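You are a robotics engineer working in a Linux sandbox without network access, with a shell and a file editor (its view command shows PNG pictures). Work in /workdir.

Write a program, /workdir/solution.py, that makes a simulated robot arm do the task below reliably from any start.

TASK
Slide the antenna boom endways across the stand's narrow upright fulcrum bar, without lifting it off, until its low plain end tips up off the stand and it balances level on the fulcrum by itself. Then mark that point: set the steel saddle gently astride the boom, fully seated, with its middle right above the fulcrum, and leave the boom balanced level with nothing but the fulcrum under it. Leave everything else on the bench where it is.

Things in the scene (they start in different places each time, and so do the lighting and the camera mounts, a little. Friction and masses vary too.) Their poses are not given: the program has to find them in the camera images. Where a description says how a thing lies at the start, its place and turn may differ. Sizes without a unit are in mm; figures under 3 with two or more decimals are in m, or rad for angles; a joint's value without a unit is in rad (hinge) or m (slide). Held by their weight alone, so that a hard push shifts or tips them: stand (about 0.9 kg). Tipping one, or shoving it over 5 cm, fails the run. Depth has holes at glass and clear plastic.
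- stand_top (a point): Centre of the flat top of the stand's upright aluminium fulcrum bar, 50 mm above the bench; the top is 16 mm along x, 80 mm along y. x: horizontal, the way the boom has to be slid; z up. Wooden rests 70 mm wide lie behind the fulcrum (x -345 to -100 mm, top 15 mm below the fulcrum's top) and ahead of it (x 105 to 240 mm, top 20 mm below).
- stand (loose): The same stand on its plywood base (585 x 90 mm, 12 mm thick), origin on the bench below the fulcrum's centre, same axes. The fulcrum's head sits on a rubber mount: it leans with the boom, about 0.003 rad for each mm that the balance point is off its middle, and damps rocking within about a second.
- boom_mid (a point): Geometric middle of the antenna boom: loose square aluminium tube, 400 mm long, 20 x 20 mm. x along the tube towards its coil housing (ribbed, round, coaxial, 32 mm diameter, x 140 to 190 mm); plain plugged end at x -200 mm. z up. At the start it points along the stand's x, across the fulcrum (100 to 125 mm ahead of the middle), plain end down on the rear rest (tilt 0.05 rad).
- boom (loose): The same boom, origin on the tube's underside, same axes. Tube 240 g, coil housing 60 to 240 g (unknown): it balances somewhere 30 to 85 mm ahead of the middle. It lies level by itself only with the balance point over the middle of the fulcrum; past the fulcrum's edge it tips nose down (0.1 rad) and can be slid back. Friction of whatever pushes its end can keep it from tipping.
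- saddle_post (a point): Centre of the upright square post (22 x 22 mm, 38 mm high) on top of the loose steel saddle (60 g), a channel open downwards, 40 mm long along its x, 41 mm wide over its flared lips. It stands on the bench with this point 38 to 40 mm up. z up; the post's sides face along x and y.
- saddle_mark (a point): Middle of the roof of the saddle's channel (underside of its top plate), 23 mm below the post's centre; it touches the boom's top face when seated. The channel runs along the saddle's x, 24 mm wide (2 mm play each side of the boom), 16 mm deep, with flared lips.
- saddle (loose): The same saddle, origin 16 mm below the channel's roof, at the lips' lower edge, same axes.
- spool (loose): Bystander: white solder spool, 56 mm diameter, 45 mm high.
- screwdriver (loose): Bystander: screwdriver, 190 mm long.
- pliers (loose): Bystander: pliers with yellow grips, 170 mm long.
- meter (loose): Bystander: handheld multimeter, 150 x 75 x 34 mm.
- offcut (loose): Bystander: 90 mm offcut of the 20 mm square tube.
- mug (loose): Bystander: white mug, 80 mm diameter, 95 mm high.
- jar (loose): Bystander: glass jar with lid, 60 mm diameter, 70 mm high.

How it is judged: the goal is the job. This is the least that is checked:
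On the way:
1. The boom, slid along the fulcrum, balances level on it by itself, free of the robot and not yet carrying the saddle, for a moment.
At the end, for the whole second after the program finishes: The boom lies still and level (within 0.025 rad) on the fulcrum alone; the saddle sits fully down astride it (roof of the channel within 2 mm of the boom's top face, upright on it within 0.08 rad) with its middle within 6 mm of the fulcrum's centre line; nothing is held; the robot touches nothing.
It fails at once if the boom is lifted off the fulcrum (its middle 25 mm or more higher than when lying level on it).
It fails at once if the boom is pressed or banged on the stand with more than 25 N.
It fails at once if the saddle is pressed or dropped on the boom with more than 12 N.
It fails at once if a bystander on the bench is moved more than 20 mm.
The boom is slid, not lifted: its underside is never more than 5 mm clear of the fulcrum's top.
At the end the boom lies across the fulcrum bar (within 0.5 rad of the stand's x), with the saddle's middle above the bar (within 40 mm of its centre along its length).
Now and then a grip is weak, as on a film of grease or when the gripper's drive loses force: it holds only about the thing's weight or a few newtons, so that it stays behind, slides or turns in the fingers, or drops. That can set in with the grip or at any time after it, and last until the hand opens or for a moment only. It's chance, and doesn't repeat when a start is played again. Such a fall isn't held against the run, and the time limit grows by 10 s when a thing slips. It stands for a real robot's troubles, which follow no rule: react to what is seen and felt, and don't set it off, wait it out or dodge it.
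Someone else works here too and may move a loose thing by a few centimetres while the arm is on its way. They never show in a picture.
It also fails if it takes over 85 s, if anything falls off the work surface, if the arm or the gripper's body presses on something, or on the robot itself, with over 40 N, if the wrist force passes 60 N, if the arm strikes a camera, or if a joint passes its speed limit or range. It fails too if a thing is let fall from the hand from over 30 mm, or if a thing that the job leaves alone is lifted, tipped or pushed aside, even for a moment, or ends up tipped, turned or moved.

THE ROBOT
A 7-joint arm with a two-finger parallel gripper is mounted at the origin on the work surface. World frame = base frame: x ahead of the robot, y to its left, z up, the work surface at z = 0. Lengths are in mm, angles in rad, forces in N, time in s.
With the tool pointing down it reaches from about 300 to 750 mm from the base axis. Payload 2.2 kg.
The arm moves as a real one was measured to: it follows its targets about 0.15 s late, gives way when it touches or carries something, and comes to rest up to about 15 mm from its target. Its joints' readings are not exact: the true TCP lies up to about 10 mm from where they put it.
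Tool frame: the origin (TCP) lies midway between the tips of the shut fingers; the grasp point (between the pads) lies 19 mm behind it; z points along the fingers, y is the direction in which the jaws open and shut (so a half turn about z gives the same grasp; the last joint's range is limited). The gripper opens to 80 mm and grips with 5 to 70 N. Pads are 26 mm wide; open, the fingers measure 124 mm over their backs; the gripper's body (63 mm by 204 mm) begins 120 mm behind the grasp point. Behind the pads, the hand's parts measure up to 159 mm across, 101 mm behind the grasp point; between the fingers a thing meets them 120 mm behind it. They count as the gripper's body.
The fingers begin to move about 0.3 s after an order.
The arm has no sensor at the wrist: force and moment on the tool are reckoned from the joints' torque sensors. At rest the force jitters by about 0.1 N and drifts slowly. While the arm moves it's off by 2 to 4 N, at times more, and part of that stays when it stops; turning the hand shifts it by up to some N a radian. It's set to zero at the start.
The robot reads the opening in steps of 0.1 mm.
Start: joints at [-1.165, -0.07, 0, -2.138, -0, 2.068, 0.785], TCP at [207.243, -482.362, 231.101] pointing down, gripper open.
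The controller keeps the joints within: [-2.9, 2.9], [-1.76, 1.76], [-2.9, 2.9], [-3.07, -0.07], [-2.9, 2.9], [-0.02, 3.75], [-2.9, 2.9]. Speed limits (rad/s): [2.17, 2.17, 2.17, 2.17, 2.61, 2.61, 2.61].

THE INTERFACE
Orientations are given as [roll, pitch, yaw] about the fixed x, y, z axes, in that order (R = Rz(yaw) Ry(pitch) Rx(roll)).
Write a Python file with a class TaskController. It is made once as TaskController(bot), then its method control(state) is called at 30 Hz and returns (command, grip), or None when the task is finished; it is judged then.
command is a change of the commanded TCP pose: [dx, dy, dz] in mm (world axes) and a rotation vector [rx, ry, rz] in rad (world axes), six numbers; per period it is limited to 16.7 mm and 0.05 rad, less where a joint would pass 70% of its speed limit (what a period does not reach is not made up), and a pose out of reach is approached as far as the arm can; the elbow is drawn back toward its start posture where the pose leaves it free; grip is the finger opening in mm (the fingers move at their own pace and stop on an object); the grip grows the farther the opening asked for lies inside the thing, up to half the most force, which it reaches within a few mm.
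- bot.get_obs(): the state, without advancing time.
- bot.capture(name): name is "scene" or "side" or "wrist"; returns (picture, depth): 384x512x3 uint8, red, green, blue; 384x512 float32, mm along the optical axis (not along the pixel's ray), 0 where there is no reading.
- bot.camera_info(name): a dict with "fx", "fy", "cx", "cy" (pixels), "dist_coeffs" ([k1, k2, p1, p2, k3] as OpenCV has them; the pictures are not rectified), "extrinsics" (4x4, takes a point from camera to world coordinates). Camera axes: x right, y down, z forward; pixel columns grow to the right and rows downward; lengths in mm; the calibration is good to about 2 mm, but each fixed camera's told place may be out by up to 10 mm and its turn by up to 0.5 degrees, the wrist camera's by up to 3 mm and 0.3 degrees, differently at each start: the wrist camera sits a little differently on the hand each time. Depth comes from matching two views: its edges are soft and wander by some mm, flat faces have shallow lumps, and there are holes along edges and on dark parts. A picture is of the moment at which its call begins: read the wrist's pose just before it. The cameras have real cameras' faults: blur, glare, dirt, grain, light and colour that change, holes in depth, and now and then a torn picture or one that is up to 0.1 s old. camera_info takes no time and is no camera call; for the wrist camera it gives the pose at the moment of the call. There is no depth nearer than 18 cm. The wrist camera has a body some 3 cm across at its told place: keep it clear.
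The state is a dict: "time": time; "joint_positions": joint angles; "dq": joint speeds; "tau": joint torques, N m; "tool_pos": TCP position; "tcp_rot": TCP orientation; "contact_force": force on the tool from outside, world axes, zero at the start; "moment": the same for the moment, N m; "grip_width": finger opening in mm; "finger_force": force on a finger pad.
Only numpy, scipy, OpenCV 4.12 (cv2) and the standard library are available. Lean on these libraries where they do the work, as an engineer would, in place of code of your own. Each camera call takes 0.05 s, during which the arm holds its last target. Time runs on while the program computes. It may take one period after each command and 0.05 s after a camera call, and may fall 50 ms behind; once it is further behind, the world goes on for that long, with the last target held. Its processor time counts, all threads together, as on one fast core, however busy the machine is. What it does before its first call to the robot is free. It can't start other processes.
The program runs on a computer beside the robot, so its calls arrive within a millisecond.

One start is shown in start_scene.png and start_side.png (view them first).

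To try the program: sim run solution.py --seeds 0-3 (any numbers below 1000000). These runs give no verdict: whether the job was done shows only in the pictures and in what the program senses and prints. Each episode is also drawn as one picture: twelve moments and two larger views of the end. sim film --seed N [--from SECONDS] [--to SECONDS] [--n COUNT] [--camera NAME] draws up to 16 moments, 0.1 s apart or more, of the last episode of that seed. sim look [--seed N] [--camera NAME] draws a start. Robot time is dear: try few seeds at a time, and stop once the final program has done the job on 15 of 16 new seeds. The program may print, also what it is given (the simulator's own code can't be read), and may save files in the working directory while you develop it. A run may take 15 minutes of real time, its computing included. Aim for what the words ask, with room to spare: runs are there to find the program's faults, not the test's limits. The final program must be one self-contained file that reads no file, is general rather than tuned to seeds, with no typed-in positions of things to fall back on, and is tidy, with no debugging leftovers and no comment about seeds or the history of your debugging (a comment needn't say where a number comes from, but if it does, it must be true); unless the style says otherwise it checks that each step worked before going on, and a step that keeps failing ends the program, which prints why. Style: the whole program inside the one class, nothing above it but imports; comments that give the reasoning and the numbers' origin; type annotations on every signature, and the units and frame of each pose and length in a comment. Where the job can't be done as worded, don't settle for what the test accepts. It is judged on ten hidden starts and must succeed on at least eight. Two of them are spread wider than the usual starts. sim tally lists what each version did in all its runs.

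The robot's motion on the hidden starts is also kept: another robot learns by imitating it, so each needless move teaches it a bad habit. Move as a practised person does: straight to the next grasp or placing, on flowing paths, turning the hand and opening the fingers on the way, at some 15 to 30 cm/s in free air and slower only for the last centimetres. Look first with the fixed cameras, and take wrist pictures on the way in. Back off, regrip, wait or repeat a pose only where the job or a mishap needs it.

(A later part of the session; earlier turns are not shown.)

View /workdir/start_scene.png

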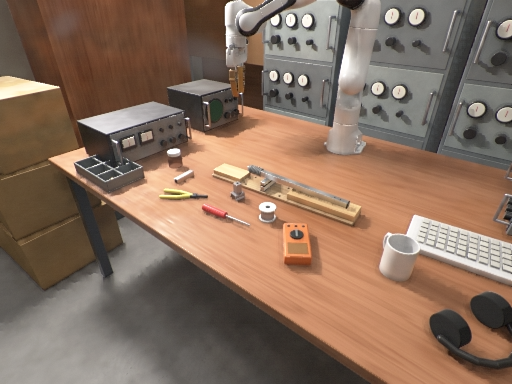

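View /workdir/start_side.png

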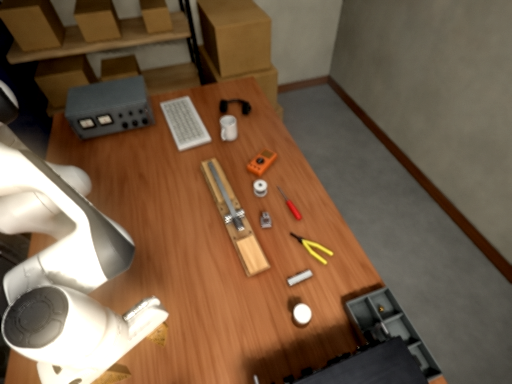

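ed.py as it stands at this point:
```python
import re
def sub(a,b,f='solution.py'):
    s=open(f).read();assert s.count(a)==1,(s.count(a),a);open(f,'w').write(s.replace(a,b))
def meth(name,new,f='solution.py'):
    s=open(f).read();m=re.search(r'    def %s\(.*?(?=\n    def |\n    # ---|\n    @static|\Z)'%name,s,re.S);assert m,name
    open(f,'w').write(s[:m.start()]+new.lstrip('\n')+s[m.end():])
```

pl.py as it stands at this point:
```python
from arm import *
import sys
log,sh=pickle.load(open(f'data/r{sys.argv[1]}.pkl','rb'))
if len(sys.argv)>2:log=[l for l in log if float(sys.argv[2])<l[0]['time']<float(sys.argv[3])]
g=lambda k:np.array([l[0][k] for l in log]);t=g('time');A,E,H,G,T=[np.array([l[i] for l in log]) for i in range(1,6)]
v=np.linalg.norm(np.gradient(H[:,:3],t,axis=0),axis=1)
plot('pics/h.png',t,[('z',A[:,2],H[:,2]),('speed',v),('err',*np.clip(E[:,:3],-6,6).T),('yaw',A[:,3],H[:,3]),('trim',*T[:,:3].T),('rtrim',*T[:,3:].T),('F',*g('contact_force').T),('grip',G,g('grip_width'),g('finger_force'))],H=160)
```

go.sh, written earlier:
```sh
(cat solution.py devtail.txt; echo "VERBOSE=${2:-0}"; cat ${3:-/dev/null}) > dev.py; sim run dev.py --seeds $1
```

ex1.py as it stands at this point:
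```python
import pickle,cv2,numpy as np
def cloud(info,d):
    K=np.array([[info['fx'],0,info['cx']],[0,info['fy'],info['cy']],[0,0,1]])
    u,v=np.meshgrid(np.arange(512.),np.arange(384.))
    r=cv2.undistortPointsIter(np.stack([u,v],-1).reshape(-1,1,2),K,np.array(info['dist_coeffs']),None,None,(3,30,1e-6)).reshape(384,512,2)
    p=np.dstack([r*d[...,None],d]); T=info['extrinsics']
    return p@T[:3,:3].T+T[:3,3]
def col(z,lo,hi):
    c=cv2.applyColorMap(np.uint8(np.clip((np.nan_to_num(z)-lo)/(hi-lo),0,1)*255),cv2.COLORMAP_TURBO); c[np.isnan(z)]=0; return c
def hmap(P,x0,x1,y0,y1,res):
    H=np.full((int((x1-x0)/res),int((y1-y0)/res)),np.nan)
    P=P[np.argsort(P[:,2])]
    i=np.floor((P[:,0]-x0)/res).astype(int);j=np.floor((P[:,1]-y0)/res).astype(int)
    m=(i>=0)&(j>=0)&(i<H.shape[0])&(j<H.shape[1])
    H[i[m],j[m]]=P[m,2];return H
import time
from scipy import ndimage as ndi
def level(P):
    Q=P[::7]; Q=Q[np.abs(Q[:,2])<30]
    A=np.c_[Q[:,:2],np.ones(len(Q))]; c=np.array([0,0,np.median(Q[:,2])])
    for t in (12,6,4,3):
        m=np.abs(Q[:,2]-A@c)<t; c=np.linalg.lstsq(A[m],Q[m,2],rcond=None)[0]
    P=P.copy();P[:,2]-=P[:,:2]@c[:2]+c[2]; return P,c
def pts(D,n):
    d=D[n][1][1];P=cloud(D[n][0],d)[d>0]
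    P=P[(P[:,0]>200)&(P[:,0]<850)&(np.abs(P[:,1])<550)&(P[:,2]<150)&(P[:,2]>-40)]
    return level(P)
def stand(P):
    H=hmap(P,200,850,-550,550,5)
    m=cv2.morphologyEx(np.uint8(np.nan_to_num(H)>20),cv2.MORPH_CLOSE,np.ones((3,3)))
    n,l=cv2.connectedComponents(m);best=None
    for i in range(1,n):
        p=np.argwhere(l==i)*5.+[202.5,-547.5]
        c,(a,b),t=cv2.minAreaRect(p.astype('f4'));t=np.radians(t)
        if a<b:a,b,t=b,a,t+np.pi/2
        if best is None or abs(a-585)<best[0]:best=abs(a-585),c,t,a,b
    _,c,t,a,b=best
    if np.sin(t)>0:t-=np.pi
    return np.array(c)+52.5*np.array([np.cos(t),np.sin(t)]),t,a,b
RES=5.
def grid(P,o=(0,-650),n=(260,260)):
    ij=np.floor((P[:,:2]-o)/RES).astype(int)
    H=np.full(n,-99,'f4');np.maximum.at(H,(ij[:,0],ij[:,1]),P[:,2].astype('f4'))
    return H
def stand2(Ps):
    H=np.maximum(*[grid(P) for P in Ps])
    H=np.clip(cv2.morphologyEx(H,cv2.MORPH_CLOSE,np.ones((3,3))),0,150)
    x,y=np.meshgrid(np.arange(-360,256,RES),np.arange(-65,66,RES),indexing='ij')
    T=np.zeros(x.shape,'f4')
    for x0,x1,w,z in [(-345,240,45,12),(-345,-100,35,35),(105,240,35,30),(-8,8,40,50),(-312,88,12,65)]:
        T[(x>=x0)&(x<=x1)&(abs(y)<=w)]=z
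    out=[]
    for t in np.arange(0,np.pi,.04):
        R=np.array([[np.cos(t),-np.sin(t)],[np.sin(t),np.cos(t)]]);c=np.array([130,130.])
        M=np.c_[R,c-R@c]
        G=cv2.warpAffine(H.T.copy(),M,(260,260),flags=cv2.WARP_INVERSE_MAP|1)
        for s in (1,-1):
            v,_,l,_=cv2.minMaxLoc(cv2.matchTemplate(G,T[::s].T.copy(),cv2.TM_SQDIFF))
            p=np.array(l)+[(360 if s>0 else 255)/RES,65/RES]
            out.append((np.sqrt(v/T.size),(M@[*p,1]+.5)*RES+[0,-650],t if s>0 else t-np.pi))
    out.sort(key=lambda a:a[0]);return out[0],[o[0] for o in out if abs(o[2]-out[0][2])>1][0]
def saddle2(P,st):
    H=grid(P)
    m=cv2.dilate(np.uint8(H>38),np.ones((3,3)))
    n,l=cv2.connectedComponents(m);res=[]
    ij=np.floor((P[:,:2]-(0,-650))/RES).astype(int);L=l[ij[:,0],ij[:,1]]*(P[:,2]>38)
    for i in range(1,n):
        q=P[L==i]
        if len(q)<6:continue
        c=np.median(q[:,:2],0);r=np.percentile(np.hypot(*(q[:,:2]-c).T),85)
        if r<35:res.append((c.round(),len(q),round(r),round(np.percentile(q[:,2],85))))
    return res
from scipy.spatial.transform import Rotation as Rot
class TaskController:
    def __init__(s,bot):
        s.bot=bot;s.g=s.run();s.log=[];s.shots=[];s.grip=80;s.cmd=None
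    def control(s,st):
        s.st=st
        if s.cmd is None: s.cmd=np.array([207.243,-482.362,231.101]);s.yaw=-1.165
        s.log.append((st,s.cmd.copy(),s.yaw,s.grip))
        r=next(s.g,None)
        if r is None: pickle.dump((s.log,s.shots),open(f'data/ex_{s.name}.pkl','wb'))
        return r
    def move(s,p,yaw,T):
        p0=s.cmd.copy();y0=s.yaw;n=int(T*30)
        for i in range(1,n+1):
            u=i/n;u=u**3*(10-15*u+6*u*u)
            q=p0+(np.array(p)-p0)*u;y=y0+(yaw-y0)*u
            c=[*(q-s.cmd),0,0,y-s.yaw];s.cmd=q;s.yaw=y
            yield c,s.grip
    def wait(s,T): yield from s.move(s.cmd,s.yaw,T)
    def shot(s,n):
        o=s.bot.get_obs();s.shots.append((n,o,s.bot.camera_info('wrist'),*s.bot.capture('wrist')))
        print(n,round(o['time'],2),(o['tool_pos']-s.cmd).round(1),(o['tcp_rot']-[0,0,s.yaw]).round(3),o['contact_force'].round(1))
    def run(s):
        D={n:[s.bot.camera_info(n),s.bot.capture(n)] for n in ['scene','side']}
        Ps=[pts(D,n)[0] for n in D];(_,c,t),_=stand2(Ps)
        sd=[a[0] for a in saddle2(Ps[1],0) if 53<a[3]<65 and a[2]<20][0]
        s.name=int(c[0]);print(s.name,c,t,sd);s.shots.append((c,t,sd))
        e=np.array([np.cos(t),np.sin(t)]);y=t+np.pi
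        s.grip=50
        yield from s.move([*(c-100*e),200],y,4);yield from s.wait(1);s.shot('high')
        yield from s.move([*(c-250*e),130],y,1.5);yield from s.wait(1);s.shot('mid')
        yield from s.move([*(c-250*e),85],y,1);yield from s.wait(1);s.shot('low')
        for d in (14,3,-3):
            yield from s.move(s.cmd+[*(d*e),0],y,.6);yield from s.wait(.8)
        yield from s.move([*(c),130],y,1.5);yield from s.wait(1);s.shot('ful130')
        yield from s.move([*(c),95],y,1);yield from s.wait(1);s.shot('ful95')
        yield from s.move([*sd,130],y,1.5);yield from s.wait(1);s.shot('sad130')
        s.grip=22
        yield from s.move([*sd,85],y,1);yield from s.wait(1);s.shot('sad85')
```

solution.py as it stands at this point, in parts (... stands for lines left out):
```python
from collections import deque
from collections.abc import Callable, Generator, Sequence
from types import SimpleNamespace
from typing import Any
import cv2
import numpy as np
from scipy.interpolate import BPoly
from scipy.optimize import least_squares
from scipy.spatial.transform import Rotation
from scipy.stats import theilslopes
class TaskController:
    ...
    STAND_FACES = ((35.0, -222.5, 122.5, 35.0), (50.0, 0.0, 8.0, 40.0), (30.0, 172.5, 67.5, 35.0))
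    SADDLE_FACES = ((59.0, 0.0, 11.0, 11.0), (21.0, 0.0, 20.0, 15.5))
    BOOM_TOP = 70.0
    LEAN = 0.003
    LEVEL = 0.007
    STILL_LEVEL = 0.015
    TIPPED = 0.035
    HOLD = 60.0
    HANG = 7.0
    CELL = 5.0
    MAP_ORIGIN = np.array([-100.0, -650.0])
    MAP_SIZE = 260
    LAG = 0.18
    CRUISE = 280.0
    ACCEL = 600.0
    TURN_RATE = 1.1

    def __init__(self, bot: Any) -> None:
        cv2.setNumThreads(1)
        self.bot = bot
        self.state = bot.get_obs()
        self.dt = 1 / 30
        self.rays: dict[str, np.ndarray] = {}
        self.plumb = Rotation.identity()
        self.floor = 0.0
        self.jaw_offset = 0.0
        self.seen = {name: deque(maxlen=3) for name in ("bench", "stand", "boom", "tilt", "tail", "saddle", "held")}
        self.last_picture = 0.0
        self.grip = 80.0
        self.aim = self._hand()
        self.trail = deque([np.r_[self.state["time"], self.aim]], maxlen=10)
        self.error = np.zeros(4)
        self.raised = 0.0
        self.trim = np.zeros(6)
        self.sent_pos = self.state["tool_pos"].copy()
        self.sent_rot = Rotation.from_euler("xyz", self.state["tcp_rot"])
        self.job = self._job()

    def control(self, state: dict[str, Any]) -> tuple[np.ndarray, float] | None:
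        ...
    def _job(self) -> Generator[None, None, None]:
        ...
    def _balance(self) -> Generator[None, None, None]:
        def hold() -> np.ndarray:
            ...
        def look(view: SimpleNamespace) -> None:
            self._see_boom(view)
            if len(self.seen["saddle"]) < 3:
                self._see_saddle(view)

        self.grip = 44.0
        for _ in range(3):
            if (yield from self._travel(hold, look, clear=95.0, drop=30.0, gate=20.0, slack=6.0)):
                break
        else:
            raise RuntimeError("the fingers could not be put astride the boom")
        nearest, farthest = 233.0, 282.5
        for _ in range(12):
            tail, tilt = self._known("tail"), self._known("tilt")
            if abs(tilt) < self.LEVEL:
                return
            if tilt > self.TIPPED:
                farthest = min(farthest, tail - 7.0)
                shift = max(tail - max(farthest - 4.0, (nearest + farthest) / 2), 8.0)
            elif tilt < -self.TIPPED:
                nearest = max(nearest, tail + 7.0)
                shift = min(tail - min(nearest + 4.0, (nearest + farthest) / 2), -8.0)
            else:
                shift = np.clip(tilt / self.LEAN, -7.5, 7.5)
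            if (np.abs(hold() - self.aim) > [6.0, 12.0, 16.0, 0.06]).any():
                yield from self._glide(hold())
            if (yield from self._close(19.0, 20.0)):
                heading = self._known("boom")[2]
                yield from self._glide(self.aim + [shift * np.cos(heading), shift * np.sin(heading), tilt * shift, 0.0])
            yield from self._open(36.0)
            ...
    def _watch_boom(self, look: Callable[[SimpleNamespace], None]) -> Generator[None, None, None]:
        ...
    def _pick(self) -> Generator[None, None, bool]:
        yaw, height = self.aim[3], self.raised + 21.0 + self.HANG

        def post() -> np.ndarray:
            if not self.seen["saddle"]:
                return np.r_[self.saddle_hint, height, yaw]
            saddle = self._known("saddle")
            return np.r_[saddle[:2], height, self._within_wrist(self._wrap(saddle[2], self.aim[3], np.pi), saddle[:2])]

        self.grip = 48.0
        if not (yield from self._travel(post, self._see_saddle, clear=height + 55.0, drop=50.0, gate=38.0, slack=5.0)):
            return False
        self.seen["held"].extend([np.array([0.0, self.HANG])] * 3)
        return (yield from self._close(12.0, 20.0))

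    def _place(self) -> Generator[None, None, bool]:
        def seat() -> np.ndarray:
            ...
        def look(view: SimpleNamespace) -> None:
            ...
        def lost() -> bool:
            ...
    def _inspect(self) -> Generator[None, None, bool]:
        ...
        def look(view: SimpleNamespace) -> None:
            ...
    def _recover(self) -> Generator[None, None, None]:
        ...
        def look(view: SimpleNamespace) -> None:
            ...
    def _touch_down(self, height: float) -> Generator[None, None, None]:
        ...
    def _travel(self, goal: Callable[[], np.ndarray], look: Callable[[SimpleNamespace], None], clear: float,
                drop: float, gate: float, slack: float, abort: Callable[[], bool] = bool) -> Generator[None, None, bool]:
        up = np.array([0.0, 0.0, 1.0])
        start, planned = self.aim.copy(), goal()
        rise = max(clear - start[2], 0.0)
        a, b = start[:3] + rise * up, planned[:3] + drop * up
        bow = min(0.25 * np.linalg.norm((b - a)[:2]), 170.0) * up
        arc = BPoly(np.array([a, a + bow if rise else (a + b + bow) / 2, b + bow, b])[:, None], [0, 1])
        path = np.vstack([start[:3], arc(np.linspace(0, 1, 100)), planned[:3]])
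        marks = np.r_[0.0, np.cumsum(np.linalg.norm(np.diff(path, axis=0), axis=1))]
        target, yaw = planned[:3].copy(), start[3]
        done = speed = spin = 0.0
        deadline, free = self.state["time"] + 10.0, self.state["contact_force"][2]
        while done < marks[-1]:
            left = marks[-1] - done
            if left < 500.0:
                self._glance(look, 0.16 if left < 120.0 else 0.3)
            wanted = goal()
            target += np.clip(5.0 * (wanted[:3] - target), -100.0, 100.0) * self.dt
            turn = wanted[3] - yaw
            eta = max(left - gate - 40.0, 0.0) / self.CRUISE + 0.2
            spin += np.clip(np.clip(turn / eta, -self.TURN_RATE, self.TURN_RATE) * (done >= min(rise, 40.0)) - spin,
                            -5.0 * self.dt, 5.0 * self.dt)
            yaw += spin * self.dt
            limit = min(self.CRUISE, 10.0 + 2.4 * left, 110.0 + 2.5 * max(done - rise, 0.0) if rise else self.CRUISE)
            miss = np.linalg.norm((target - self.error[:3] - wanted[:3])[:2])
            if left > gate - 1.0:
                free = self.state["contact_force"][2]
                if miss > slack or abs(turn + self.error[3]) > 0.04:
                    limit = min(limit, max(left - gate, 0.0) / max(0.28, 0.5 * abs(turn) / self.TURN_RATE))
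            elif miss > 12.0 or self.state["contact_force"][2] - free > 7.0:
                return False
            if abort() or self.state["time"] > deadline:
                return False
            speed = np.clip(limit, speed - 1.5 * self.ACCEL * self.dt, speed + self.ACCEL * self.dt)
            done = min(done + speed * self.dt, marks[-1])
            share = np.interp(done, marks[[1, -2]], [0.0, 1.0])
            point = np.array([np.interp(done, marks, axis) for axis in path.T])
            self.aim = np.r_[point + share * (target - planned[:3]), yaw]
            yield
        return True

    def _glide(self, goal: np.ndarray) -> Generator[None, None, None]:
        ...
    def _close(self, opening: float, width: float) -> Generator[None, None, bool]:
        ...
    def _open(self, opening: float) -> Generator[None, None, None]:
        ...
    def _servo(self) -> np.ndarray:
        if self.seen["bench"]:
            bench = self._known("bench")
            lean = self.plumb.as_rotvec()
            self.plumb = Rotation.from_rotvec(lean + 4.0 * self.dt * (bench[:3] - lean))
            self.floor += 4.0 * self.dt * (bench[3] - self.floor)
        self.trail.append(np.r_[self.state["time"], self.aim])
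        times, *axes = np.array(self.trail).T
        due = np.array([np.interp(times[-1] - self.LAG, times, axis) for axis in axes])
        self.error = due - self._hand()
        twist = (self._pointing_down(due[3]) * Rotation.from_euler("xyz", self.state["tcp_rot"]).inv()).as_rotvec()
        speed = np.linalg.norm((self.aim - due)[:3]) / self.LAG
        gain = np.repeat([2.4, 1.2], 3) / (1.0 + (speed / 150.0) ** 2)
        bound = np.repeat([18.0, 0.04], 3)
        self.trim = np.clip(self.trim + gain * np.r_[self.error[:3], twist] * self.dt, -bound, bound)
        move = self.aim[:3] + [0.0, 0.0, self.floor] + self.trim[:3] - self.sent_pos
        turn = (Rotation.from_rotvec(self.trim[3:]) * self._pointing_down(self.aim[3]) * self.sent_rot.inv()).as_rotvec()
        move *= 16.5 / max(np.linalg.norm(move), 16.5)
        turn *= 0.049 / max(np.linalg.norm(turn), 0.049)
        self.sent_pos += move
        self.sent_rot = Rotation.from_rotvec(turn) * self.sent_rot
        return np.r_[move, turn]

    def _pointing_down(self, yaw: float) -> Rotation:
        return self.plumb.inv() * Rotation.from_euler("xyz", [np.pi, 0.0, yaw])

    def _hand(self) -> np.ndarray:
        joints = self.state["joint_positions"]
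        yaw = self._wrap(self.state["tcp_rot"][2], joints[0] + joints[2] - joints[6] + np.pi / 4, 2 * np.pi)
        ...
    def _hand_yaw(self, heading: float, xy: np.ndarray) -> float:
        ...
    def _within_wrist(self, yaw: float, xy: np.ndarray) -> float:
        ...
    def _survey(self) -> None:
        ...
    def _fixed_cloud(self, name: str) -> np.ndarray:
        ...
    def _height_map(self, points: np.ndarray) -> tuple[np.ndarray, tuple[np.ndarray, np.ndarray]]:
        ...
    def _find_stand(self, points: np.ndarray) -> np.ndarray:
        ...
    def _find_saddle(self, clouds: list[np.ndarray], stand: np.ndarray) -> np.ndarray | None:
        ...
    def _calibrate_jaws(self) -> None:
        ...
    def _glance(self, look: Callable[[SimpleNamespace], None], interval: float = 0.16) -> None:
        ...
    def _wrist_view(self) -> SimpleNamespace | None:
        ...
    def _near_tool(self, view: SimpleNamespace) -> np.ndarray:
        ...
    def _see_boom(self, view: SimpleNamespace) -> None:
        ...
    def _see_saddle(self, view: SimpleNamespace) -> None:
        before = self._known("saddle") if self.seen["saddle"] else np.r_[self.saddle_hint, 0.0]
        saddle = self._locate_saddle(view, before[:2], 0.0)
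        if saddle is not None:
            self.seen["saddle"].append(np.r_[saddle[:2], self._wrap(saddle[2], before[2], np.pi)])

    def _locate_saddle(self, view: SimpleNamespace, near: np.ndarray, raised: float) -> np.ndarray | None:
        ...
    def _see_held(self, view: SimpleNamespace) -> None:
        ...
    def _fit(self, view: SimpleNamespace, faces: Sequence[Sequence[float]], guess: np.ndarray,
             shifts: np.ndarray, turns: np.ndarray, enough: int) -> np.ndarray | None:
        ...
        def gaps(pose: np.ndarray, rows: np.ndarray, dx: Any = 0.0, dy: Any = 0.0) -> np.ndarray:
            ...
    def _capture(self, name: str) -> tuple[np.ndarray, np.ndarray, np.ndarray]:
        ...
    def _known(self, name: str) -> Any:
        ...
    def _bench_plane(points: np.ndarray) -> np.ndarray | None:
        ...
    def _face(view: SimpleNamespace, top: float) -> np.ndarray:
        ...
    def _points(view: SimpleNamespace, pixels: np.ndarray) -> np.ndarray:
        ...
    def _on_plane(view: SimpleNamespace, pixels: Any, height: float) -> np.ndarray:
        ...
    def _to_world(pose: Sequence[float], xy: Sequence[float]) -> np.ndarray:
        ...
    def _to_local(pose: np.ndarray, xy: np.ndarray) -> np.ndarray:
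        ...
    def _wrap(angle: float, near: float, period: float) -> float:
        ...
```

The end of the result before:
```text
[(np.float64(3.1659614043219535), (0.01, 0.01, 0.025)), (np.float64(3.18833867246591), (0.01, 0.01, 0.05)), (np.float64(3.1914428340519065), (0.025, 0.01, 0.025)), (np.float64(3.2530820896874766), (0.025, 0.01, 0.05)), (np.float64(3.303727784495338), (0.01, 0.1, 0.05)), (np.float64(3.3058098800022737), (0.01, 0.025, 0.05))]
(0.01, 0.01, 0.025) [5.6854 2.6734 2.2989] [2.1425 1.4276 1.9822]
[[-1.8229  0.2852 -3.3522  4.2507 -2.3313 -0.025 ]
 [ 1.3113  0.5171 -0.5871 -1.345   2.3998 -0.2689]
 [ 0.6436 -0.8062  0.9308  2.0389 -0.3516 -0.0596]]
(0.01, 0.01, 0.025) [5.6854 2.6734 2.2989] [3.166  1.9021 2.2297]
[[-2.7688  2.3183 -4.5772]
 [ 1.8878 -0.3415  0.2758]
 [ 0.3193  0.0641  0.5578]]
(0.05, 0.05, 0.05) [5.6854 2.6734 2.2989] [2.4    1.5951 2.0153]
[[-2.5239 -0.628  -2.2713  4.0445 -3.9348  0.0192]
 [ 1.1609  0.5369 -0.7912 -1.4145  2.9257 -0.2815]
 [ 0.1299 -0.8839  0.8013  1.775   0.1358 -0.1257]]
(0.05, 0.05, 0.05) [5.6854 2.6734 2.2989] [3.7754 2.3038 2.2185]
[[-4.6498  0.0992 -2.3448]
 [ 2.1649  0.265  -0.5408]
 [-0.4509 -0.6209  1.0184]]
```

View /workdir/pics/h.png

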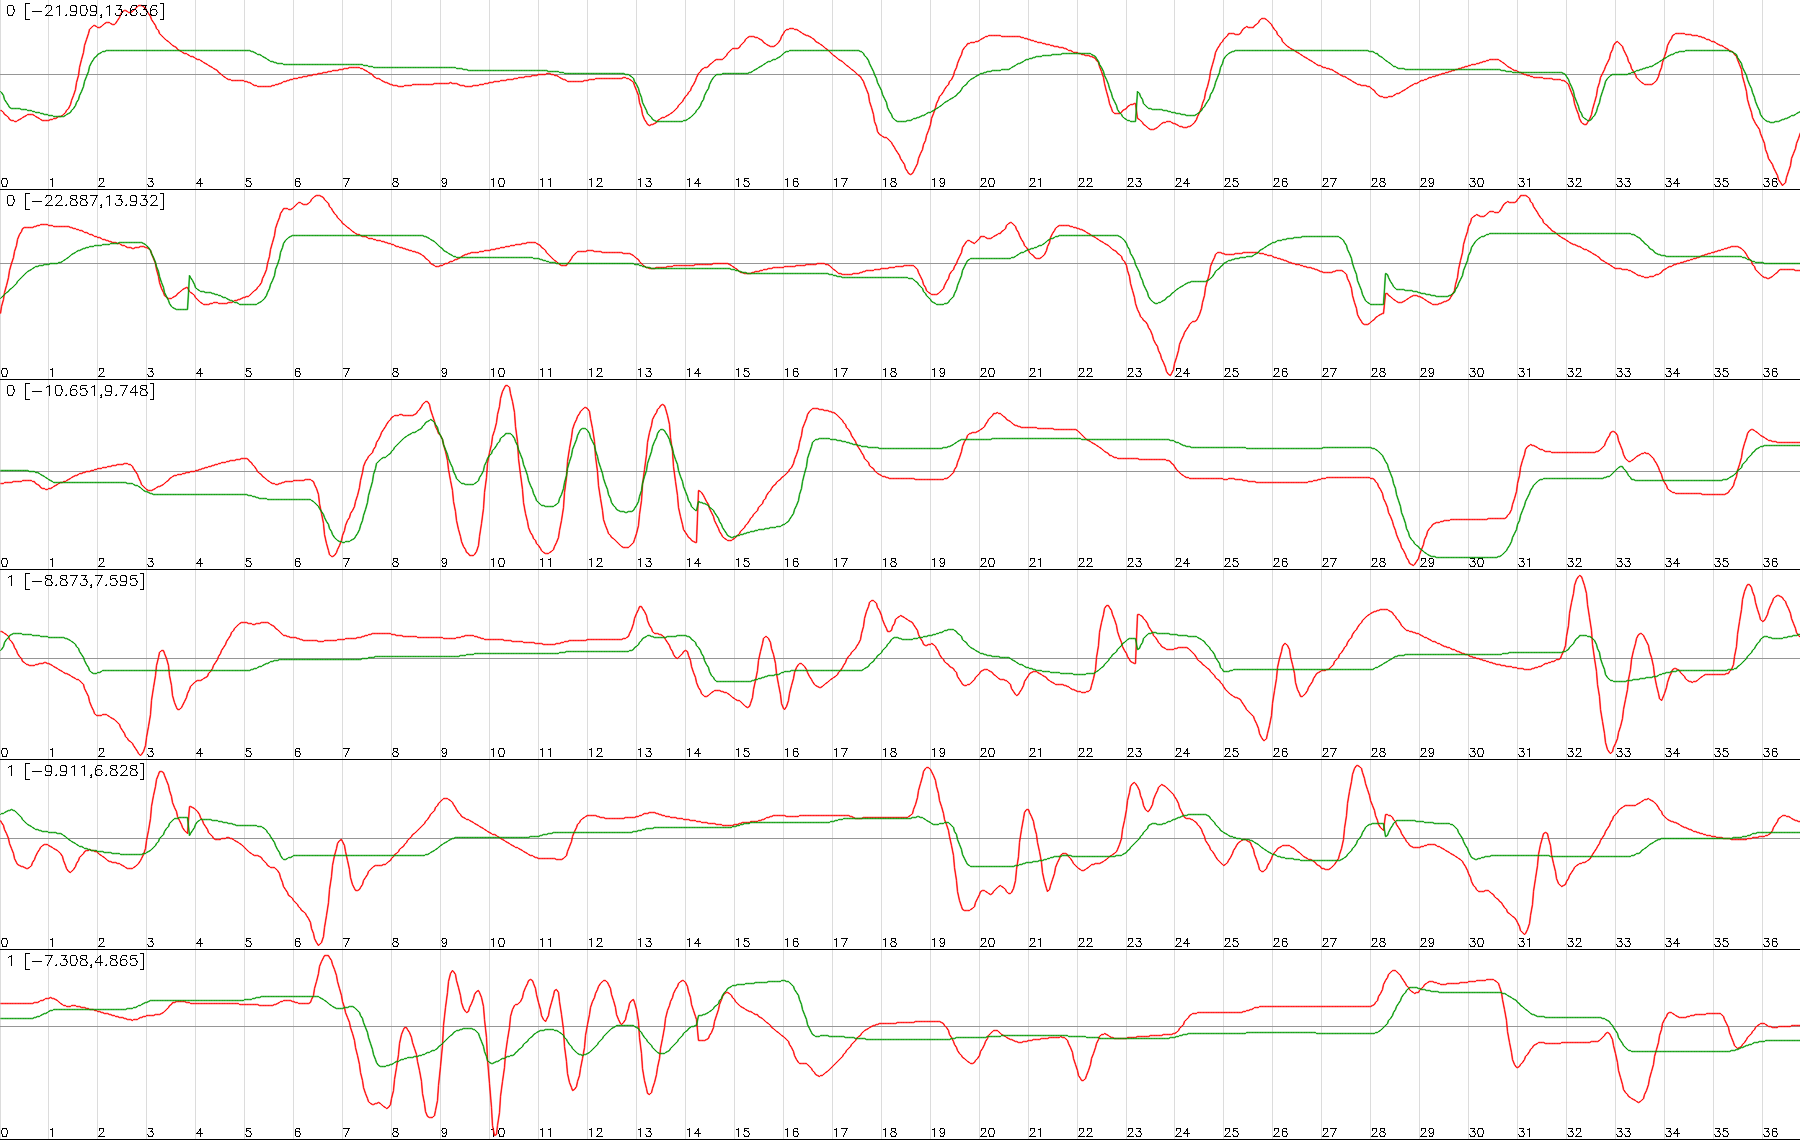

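```bash
cd /workdir; python3 - <<'E'
from ed import *
sub("""        speed = np.linalg.norm((self.aim - due)[:3]) / self.LAG
        gain = np.repeat([2.4, 1.2], 3) / (1.0 + (speed / 150.0) ** 2)
        bound = np.repeat([18.0, 0.04], 3)
""","""        twist -= np.clip(twist, -0.025, 0.025)
        velocity = (self.trail[-1] - self.trail[-2])[1:4] / self.dt
        gain = 2.4 / (1.0 + velocity @ velocity / 200.0**2)
        bound = np.repeat([18.0, 0.06], 3)
""")
sub("self.trim[:3] - self.sent_pos","self.trim[:3] + self._drag(velocity) - self.sent_pos")
sub("""    def _pointing_down(""","""    def _drag(self, velocity: np.ndarray) -> np.ndarray:
        x, y, z = np.array(self.trail)[-2:, 1:4].T
        out, up = np.hypot(x, y) - 88.0, z - 21.0
        span, upper, fore = np.minimum(np.hypot(out, up), 715.0), 327.0, 393.0
        shoulder = np.arctan2(up, out) + np.arccos((upper**2 + span**2 - fore**2) / (2 * upper * span))
        elbow = np.arccos((upper**2 + fore**2 - span**2) / (2 * upper * fore))
        self.rub = np.clip(self.rub + np.diff([shoulder, elbow, shoulder + elbow])[:, 0] / [0.01, 0.01, 0.025], -1.0, 1.0)
        outward = np.array([x[1], y[1], 0.0]) / np.hypot(x[1], y[1])
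        radial, vertical = self.DRAG @ np.r_[self.rub, velocity @ outward, velocity[2]]
        return radial * outward + [0.0, 0.0, vertical]

    def _pointing_down(""")
sub("    LAG = 0.18\n","    LAG = 0.18\n    DRAG = np.array([[-1.8, 0.3, -3.4, 0.042, -0.023], [1.3, 0.5, -0.6, -0.013, 0.024]])\n")
sub("        self.trim = np.zeros(6)\n","        self.trim = np.zeros(6)\n        self.rub = np.zeros(3)\n        self.saddle_seen_at = -np.inf\n")
sub("""self._wrap(saddle[2], before[2], np.pi)])
""","""self._wrap(saddle[2], before[2], np.pi)])
            self.saddle_seen_at = self.state["time"]
""")
sub("""        self.grip = 48.0
        if not (yield from self._travel(post, self._see_saddle, clear=height + 55.0, drop=50.0, gate=38.0, slack=5.0)):""","""        def unsure() -> bool:
            sightings = self.seen["saddle"]
            return (len(sightings) < 2 or self.state["time"] - self.saddle_seen_at > 0.45
                    or np.linalg.norm((sightings[-1] - sightings[-2]) * [1.0, 1.0, 20.0]) > 4.0)

        def look(view: SimpleNamespace) -> None:
            self._see_saddle(view)
            if not unsure() and np.linalg.norm((post() - self.aim)[:2]) < 8.0:
                self.grip = 46.0

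        self.grip = 80.0
        if not (yield from self._travel(post, look, clear=height + 55.0, drop=55.0, gate=42.0, slack=6.0, unsure=unsure)):""")
sub("slack: float, abort: Callable[[], bool] = bool)","slack: float, unsure: Callable[[], bool] = lambda: False,\n                abort: Callable[[], bool] = lambda: False)")
sub("10.0 + 2.4 * left","10.0 + 2.1 * left")
sub("""                if miss > slack or abs(turn + self.error[3]) > 0.04:
""","""                funnel = 1.0 + max(left - gate, 0.0) / 15.0
                if unsure() or miss > slack * funnel or abs(turn + self.error[3]) > 0.05 * funnel:
""")
sub("self._open(36.0)","self._open(40.0)")
sub("s.log.append((st,","s.log.append((s.state,",'devtail.txt')
E
rm data/r*; bash go.sh 2-9 | grep -v -e '_watch_boom.*tilt 0.0[456]' -e drawn
```

```text
seed 2: ran (28.92 s, 0.19 s of it while the program computed)
  peaks (forces smoothed over 0.04 s; joint_speed as a share of its limit): {'wrist_N': 3.55, 'joint_speed': 0.39}; upsets: ['saddle was moved 19 mm at 20.3 s']
  printed:
    17.25 _watch_boom  hand [523.2 164.4  49.8   1.4] err [-0.4 -0.1 -0. ] w 39.9 ff 0.0 Fz 0.1 tilt -0.0109 tail 240.2
    19.17 _watch_boom  hand [523.8 168.2  50.4   1.4] err [-0.5  0.1  0.6] w 39.9 ff 0.0 Fz -0.1 tilt -0.0067 tail 242.1
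    27.57 _watch_boom  hand [493.5  -9.6 141.4   1.4] err [-3.7  1.1  0.5] w 48.0 ff 0.0 Fz -0.5 tilt -0.0057 tail 242.1 held [-0.4  7.5]
    Boom tilt -0.0057 rad; saddle 0.6 mm from the fulcrum's centre line, -0.4 mm above its seat.
    id 351_862
seed 3: ran (24.88 s, 0.13 s of it while the program computed)
  peaks (forces smoothed over 0.04 s; joint_speed as a share of its limit): {'wrist_N': 10.3, 'joint_speed': 0.46}; upsets: ['saddle was moved 25 mm at 16.6 s']
  printed:
    15.43 _watch_boom  hand [430.  145.3  50.2   1.6] err [-0.4 -0.3 -0. ] w 39.9 ff 0.0 Fz -2.0 tilt -0.003 tail 239.4
    22.05 _travel False hand [441.5 -33.7  92.    1.6] err [ 3.7 -0.4  5.4] w 19.9 ff 35.0 Fz 5.9 tilt -0.001 tail 237.1 held [0.7 6.2]
    Giving up: the saddle is not seen standing upright anywhere
    id 357_717
seed 4: ran (21.94 s, 0.21 s of it while the program computed)
  peaks (forces smoothed over 0.04 s; joint_speed as a share of its limit): {'wrist_N': 3.39, 'joint_speed': 0.51}
  printed:
    11.25 _watch_boom  hand [503.7 170.2  48.8   1.4] err [-1.1 -0.5  0.2] w 39.9 ff 0.0 Fz 0.6 tilt 0.0035 tail 260.6
    20.57 _watch_boom  hand [469.6 -26.3 141.9   1.4] err [-3.3  0.4  0.7] w 48.0 ff 0.0 Fz 0.1 tilt 0.0046 tail 257.6 held [0.8 6.3]
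    Boom tilt 0.0046 rad; saddle 0.3 mm from the fulcrum's centre line, -0.2 mm above its seat.
    id 328_956
seed 5: ran (19.75 s, 0.2 s of it while the program computed)
  peaks (forces smoothed over 0.04 s; joint_speed as a share of its limit): {'wrist_N': 3.25, 'joint_speed': 0.5}
  printed:
    7.35 _watch_boom  hand [455.1 231.1  49.    1.5] err [-0.8 -0.5  1.3] w 39.9 ff 0.0 Fz -0.4 tilt -0.0085 tail 282.1
    9.45 _watch_boom  hand [456.4 234.6  47.6   1.5] err [ 0.2  0.1 -0.1] w 39.9 ff 0.0 Fz 0.7 tilt -0.0001 tail 284.3
    18.38 _watch_boom  hand [431.5  10.4 142.1   1.5] err [-3.2 -0.1  0.8] w 48.0 ff 0.0 Fz -0.4 tilt 0.0002 tail 279.6 held [0.7 6.4]
    Boom tilt 0.0002 rad; saddle 0.8 mm from the fulcrum's centre line, -0.2 mm above its seat.
    id 253_672
seed 6: ran (25.7 s, 0.17 s of it while the program computed)
  peaks (forces smoothed over 0.04 s; joint_speed as a share of its limit): {'wrist_N': 2.91, 'joint_speed': 0.35}
  printed:
    13.35 _watch_boom  hand [542.8 177.1  49.2   1.5] err [ 0.1 -0.9  0. ] w 39.9 ff 0.0 Fz -0.4 tilt 0.0086 tail 251.2
    15.27 _watch_boom  hand [542.7 174.5  49.3   1.5] err [ 0.1 -0.6  0.1] w 39.9 ff 0.0 Fz 0.9 tilt 0.0027 tail 249.2
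    24.35 _watch_boom  hand [533.5 -11.4 140.6   1.5] err [-3.1 -0.3  0.6] w 48.0 ff 0.0 Fz -1.0 tilt 0.0045 tail 249.2 held [-0.1  6.6]
    Boom tilt 0.0045 rad; saddle 0.8 mm from the fulcrum's centre line, 0.3 mm above its seat.
    id 197_744
seed 7: ran (19.86 s, 0.17 s of it while the program computed)
  peaks (forces smoothed over 0.04 s; joint_speed as a share of its limit): {'wrist_N': 4.2, 'joint_speed': 0.37}
  printed:
    9.91 _watch_boom  hand [528.4 195.6  47.9   1.5] err [ 1.4  0.3 -0.2] w 39.9 ff 0.0 Fz 0.5 tilt 0.0004 tail 273.1
    18.51 _watch_boom  hand [503.1 -14.3 140.7   1.5] err [-3.6  0.   0.4] w 48.0 ff 0.0 Fz -0.1 tilt 0.0009 tail 273.1 held [-0.3  6.8]
    Boom tilt 0.0009 rad; saddle 1.0 mm from the fulcrum's centre line, -0.4 mm above its seat.
    id 103_630
seed 8: ran (19.88 s, 0.13 s of it while the program computed)
  peaks (forces smoothed over 0.04 s; joint_speed as a share of its limit): {'wrist_N': 3.77, 'joint_speed': 0.38}; upsets: ['saddle was moved 16 mm at 11.2 s']
  printed:
    9.55 _watch_boom  hand [447.5 265.2  47.8   1.7] err [ 1.   0.4 -0.1] w 39.9 ff 0.0 Fz -0.8 tilt -0.0001 tail 272.6
    18.58 _watch_boom  hand [468.   55.  140.3   1.7] err [-3.7 -0.6  0.5] w 48.0 ff 0.0 Fz -1.1 tilt 0.0011 tail 272.3 held [-0.2  6.3]
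    Boom tilt 0.0011 rad; saddle -0.2 mm from the fulcrum's centre line, -0.0 mm above its seat.
    id 527_785
seed 9: ran (23.54 s, 0.12 s of it while the program computed)
  peaks (forces smoothed over 0.04 s; joint_speed as a share of its limit): {'wrist_N': 4.25, 'joint_speed': 0.54}; upsets: ['saddle was moved 22 mm at 13.4 s']
  printed:
    7.69 _watch_boom  hand [429.1 197.8  47.5   1.7] err [-0.5 -0.3  0.2] w 39.9 ff 0.0 Fz -2.0 tilt -0.0174 tail 281.0
    9.82 _watch_boom  hand [428.7 203.8  48.2   1.7] err [-0.  -0.   0.8] w 39.9 ff 0.0 Fz -0.7 tilt 0.0077 tail 285.6
    11.93 _watch_boom  hand [430.  201.6  47.3   1.7] err [ 0.9  0.3 -0.1] w 39.9 ff 0.0 Fz -1.2 tilt -0.0006 tail 284.3
    22.24 _watch_boom  hand [455.9 -20.2 142.6   1.7] err [-3.3  2.4  0.7] w 48.0 ff 0.0 Fz -1.9 tilt 0.0011 tail 284.3 held [0.6 6.8]
    Boom tilt 0.0011 rad; saddle -1.1 mm from the fulcrum's centre line, -0.2 mm above its seat.
    id 222_860
8 run
```

```bash
cd /workdir; python3 pl.py 328_956; cp pics/h.png pics/w.png; python3 pl.py 357_717 15 24; awk '$1>18.3&&$1<23||($1=="##"&&$2>18)' data/r357_717.txt | sed 's/bench \[[^]]*\]//' | cut -c1-200; grep watch data/r351_862.txt; for f in data/r*.txt; do grep -m1 _travel $f; done; sim film --seed 3 --from 21.3 --to 23.2 --n 12 --camera wrist
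```

View /workdir/pics/h.png

View /workdir/pics/w.png

```text
18.43 [ 692.84 -109.95   37.06    0.53] 
18.62 [ 693.41 -110.2    32.28    0.53] 
## 18.75 _travel True hand [ 693.7 -109.9   30.3    0.5] err [0.  1.5 2.3] w 46.0 ff 0.0 Fz -1.3 tilt -0.003 tail 239.4
## 19.42 _close True hand [ 694.  -111.1   27.7    0.5] err [ 0.4  0.3 -0.3] w 20.0 ff 35.0 Fz 2.2 tilt -0.003 tail 239.4 held [0. 7.]
19.47 [ 694.1  -111.06   27.76    0.52]  held [0.    6.261]
19.78 [ 698.22 -112.97   41.35    0.52]  held [0.    6.199]
20.10 [ 694.85 -111.23   83.22    0.54]  stand [436.723 -32.243  -1.551] held [0.    6.261]
20.42 [657.22 -99.53 118.45   0.74]  stand [435.736 -32.482  -1.55 ] boom [440.572 -32.381  -1.531] tilt 0.0095 held [0.69  6.242]
20.73 [575.84 -71.67 149.26   1.  ]  stand [435.525 -33.473  -1.551] boom [439.824 -33.388  -1.534] tilt -0.0003 tail 235.6248 held [0.344 6.259]
20.92 [523.36 -57.17 156.09   1.14]  stand [435.229 -33.353  -1.549] boom [439.139 -33.269  -1.533] tilt -0.0006 tail 237.0812 held [0.775 6.182]
21.10 [477.67 -45.58 153.52   1.28]  stand [434.564 -33.085  -1.549] boom [438.982 -32.989  -1.532] tilt -0.0005 held [0.433 6.252]
21.28 [447.34 -37.72 140.88   1.42]  stand [434.697 -32.98   -1.547] boom [438.731 -32.883  -1.53 ] tilt -0.0007 held [0.726 6.279]
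21.47 [438.16 -33.56 121.82   1.53]  stand [435.007 -32.989  -1.546] boom [438.065 -32.913  -1.53 ] tilt -0.0012 held [0.653 6.244]
21.65 [441.04 -33.51 105.86   1.58]  stand [434.893 -32.574  -1.546] boom [437.652 -32.505  -1.534] tilt -0.001 held [0.726 6.221]
21.83 [441.88 -33.54  95.32   1.6 ]  stand [434.921 -32.748  -1.547] boom [437.697 -32.681  -1.532] tilt -0.0006 held [0.727 6.29 ]
22.02 [441.54 -33.77  92.05   1.61]  stand [434.757 -32.084  -1.546] boom [437.748 -32.011  -1.529] tilt -0.0224 held [0.724 6.138]
## 22.05 _travel False hand [441.5 -33.7  92.    1.6] err [ 3.7 -0.4  5.4] w 19.9 ff 35.0 Fz 5.9 tilt -0.001 tail 237.1 held [0.7 6.2]
## 22.48 _open  hand [438.  -33.5  87.9   1.6] err [ 0.2 -0.1  1.3] w 29.2 ff 0.0 Fz -0.5 tilt -0.001 tail 237.1 held [0.7 6.2]
22.53 [435.7  -33.3   85.23   1.61]  stand [435.105 -32.132  -1.545] boom [438.149 -32.053  -1.53 ] tilt -0.0122
22.72 [434.06 -33.18  82.17   1.61]  stand [435.075 -32.224  -1.545] boom [437.999 -32.149  -1.532] tilt -0.0012
22.90 [435.09 -33.25  82.54   1.61]  stand [435.003 -32.341  -1.545] boom [438.128 -32.259  -1.528] tilt -0.0017
## 6.98 _watch_boom  hand [530.1 207.2  48.5   1.4] err [-1.1 -0.7  1.2] w 39.9 ff 0.0 Fz 0.0 tilt 0.0542 tail 279.8
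## 9.00 _watch_boom  hand [529.6 196.8  46.8   1.4] err [ 0.3 -0.2 -1.1] w 39.9 ff 0.0 Fz -0.5 tilt 0.0556 tail 271.8
## 11.02 _watch_boom  hand [526.5 185.8  49.1   1.4] err [-0.8 -0.5  0.6] w 39.9 ff 0.0 Fz -1.1 tilt 0.0581 tail 259.7
## 14.50 _watch_boom  hand [525.3 175.4  49.2   1.4] err [-0.2 -0.   0. ] w 39.9 ff 0.0 Fz -0.6 tilt 0.0562 tail 251.1
## 17.25 _watch_boom  hand [523.2 164.4  49.8   1.4] err [-0.4 -0.1 -0. ] w 39.9 ff 0.0 Fz 0.1 tilt -0.0109 tail 240.2
## 19.17 _watch_boom  hand [523.8 168.2  50.4   1.4] err [-0.5  0.1  0.6] w 39.9 ff 0.0 Fz -0.1 tilt -0.0067 tail 242.1
## 27.57 _watch_boom  hand [493.5  -9.6 141.4   1.4] err [-3.7  1.1  0.5] w 48.0 ff 0.0 Fz -0.5 tilt -0.0057 tail 242.1 held [-0.4  7.5]
## 4.66 _travel True hand [533.3 244.1  47.5   1.5] err [ 1.  -1.   1.9] w 44.0 ff 0.0 Fz 0.7 tilt 0.0482 tail 317.6
## 4.68 _travel True hand [547.1 237.4  48.2   1.5] err [ 1.  -1.2  2.1] w 44.0 ff 0.0 Fz 0.4 tilt 0.0483 tail 306.1
## 4.49 _travel True hand [425.9 229.8  47.9   1.7] err [-0.  -0.1  2.2] w 44.0 ff 0.0 Fz -0.4 tilt 0.049 tail 310.5
## 4.63 _travel True hand [460.7 274.1  47.7   1.5] err [ 0.4 -0.4  2. ] w 44.0 ff 0.0 Fz 1.8 tilt 0.0471 tail 321.6
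## 4.57 _travel True hand [515.4 225.5  47.7   1.4] err [ 0.6 -0.8  2. ] w 44.0 ff 0.0 Fz 0.6 tilt 0.0485 tail 313.0
## 4.70 _travel True hand [538.4 240.3  47.4   1.4] err [ 1.  -1.1  1.7] w 44.0 ff 0.0 Fz 1.9 tilt 0.0487 tail 312.5
## 4.47 _travel True hand [428.  231.9  48.    1.6] err [ 0.  -0.2  2.2] w 44.0 ff 0.0 Fz -0.1 tilt 0.0468 tail 321.0
## 4.73 _travel True hand [442.7 305.   47.8   1.7] err [ 0.4 -0.2  2.1] w 44.0 ff 0.0 Fz 0.8 tilt 0.0493 tail 308.1
picture: /workdir/pics/part_0_3.png
```

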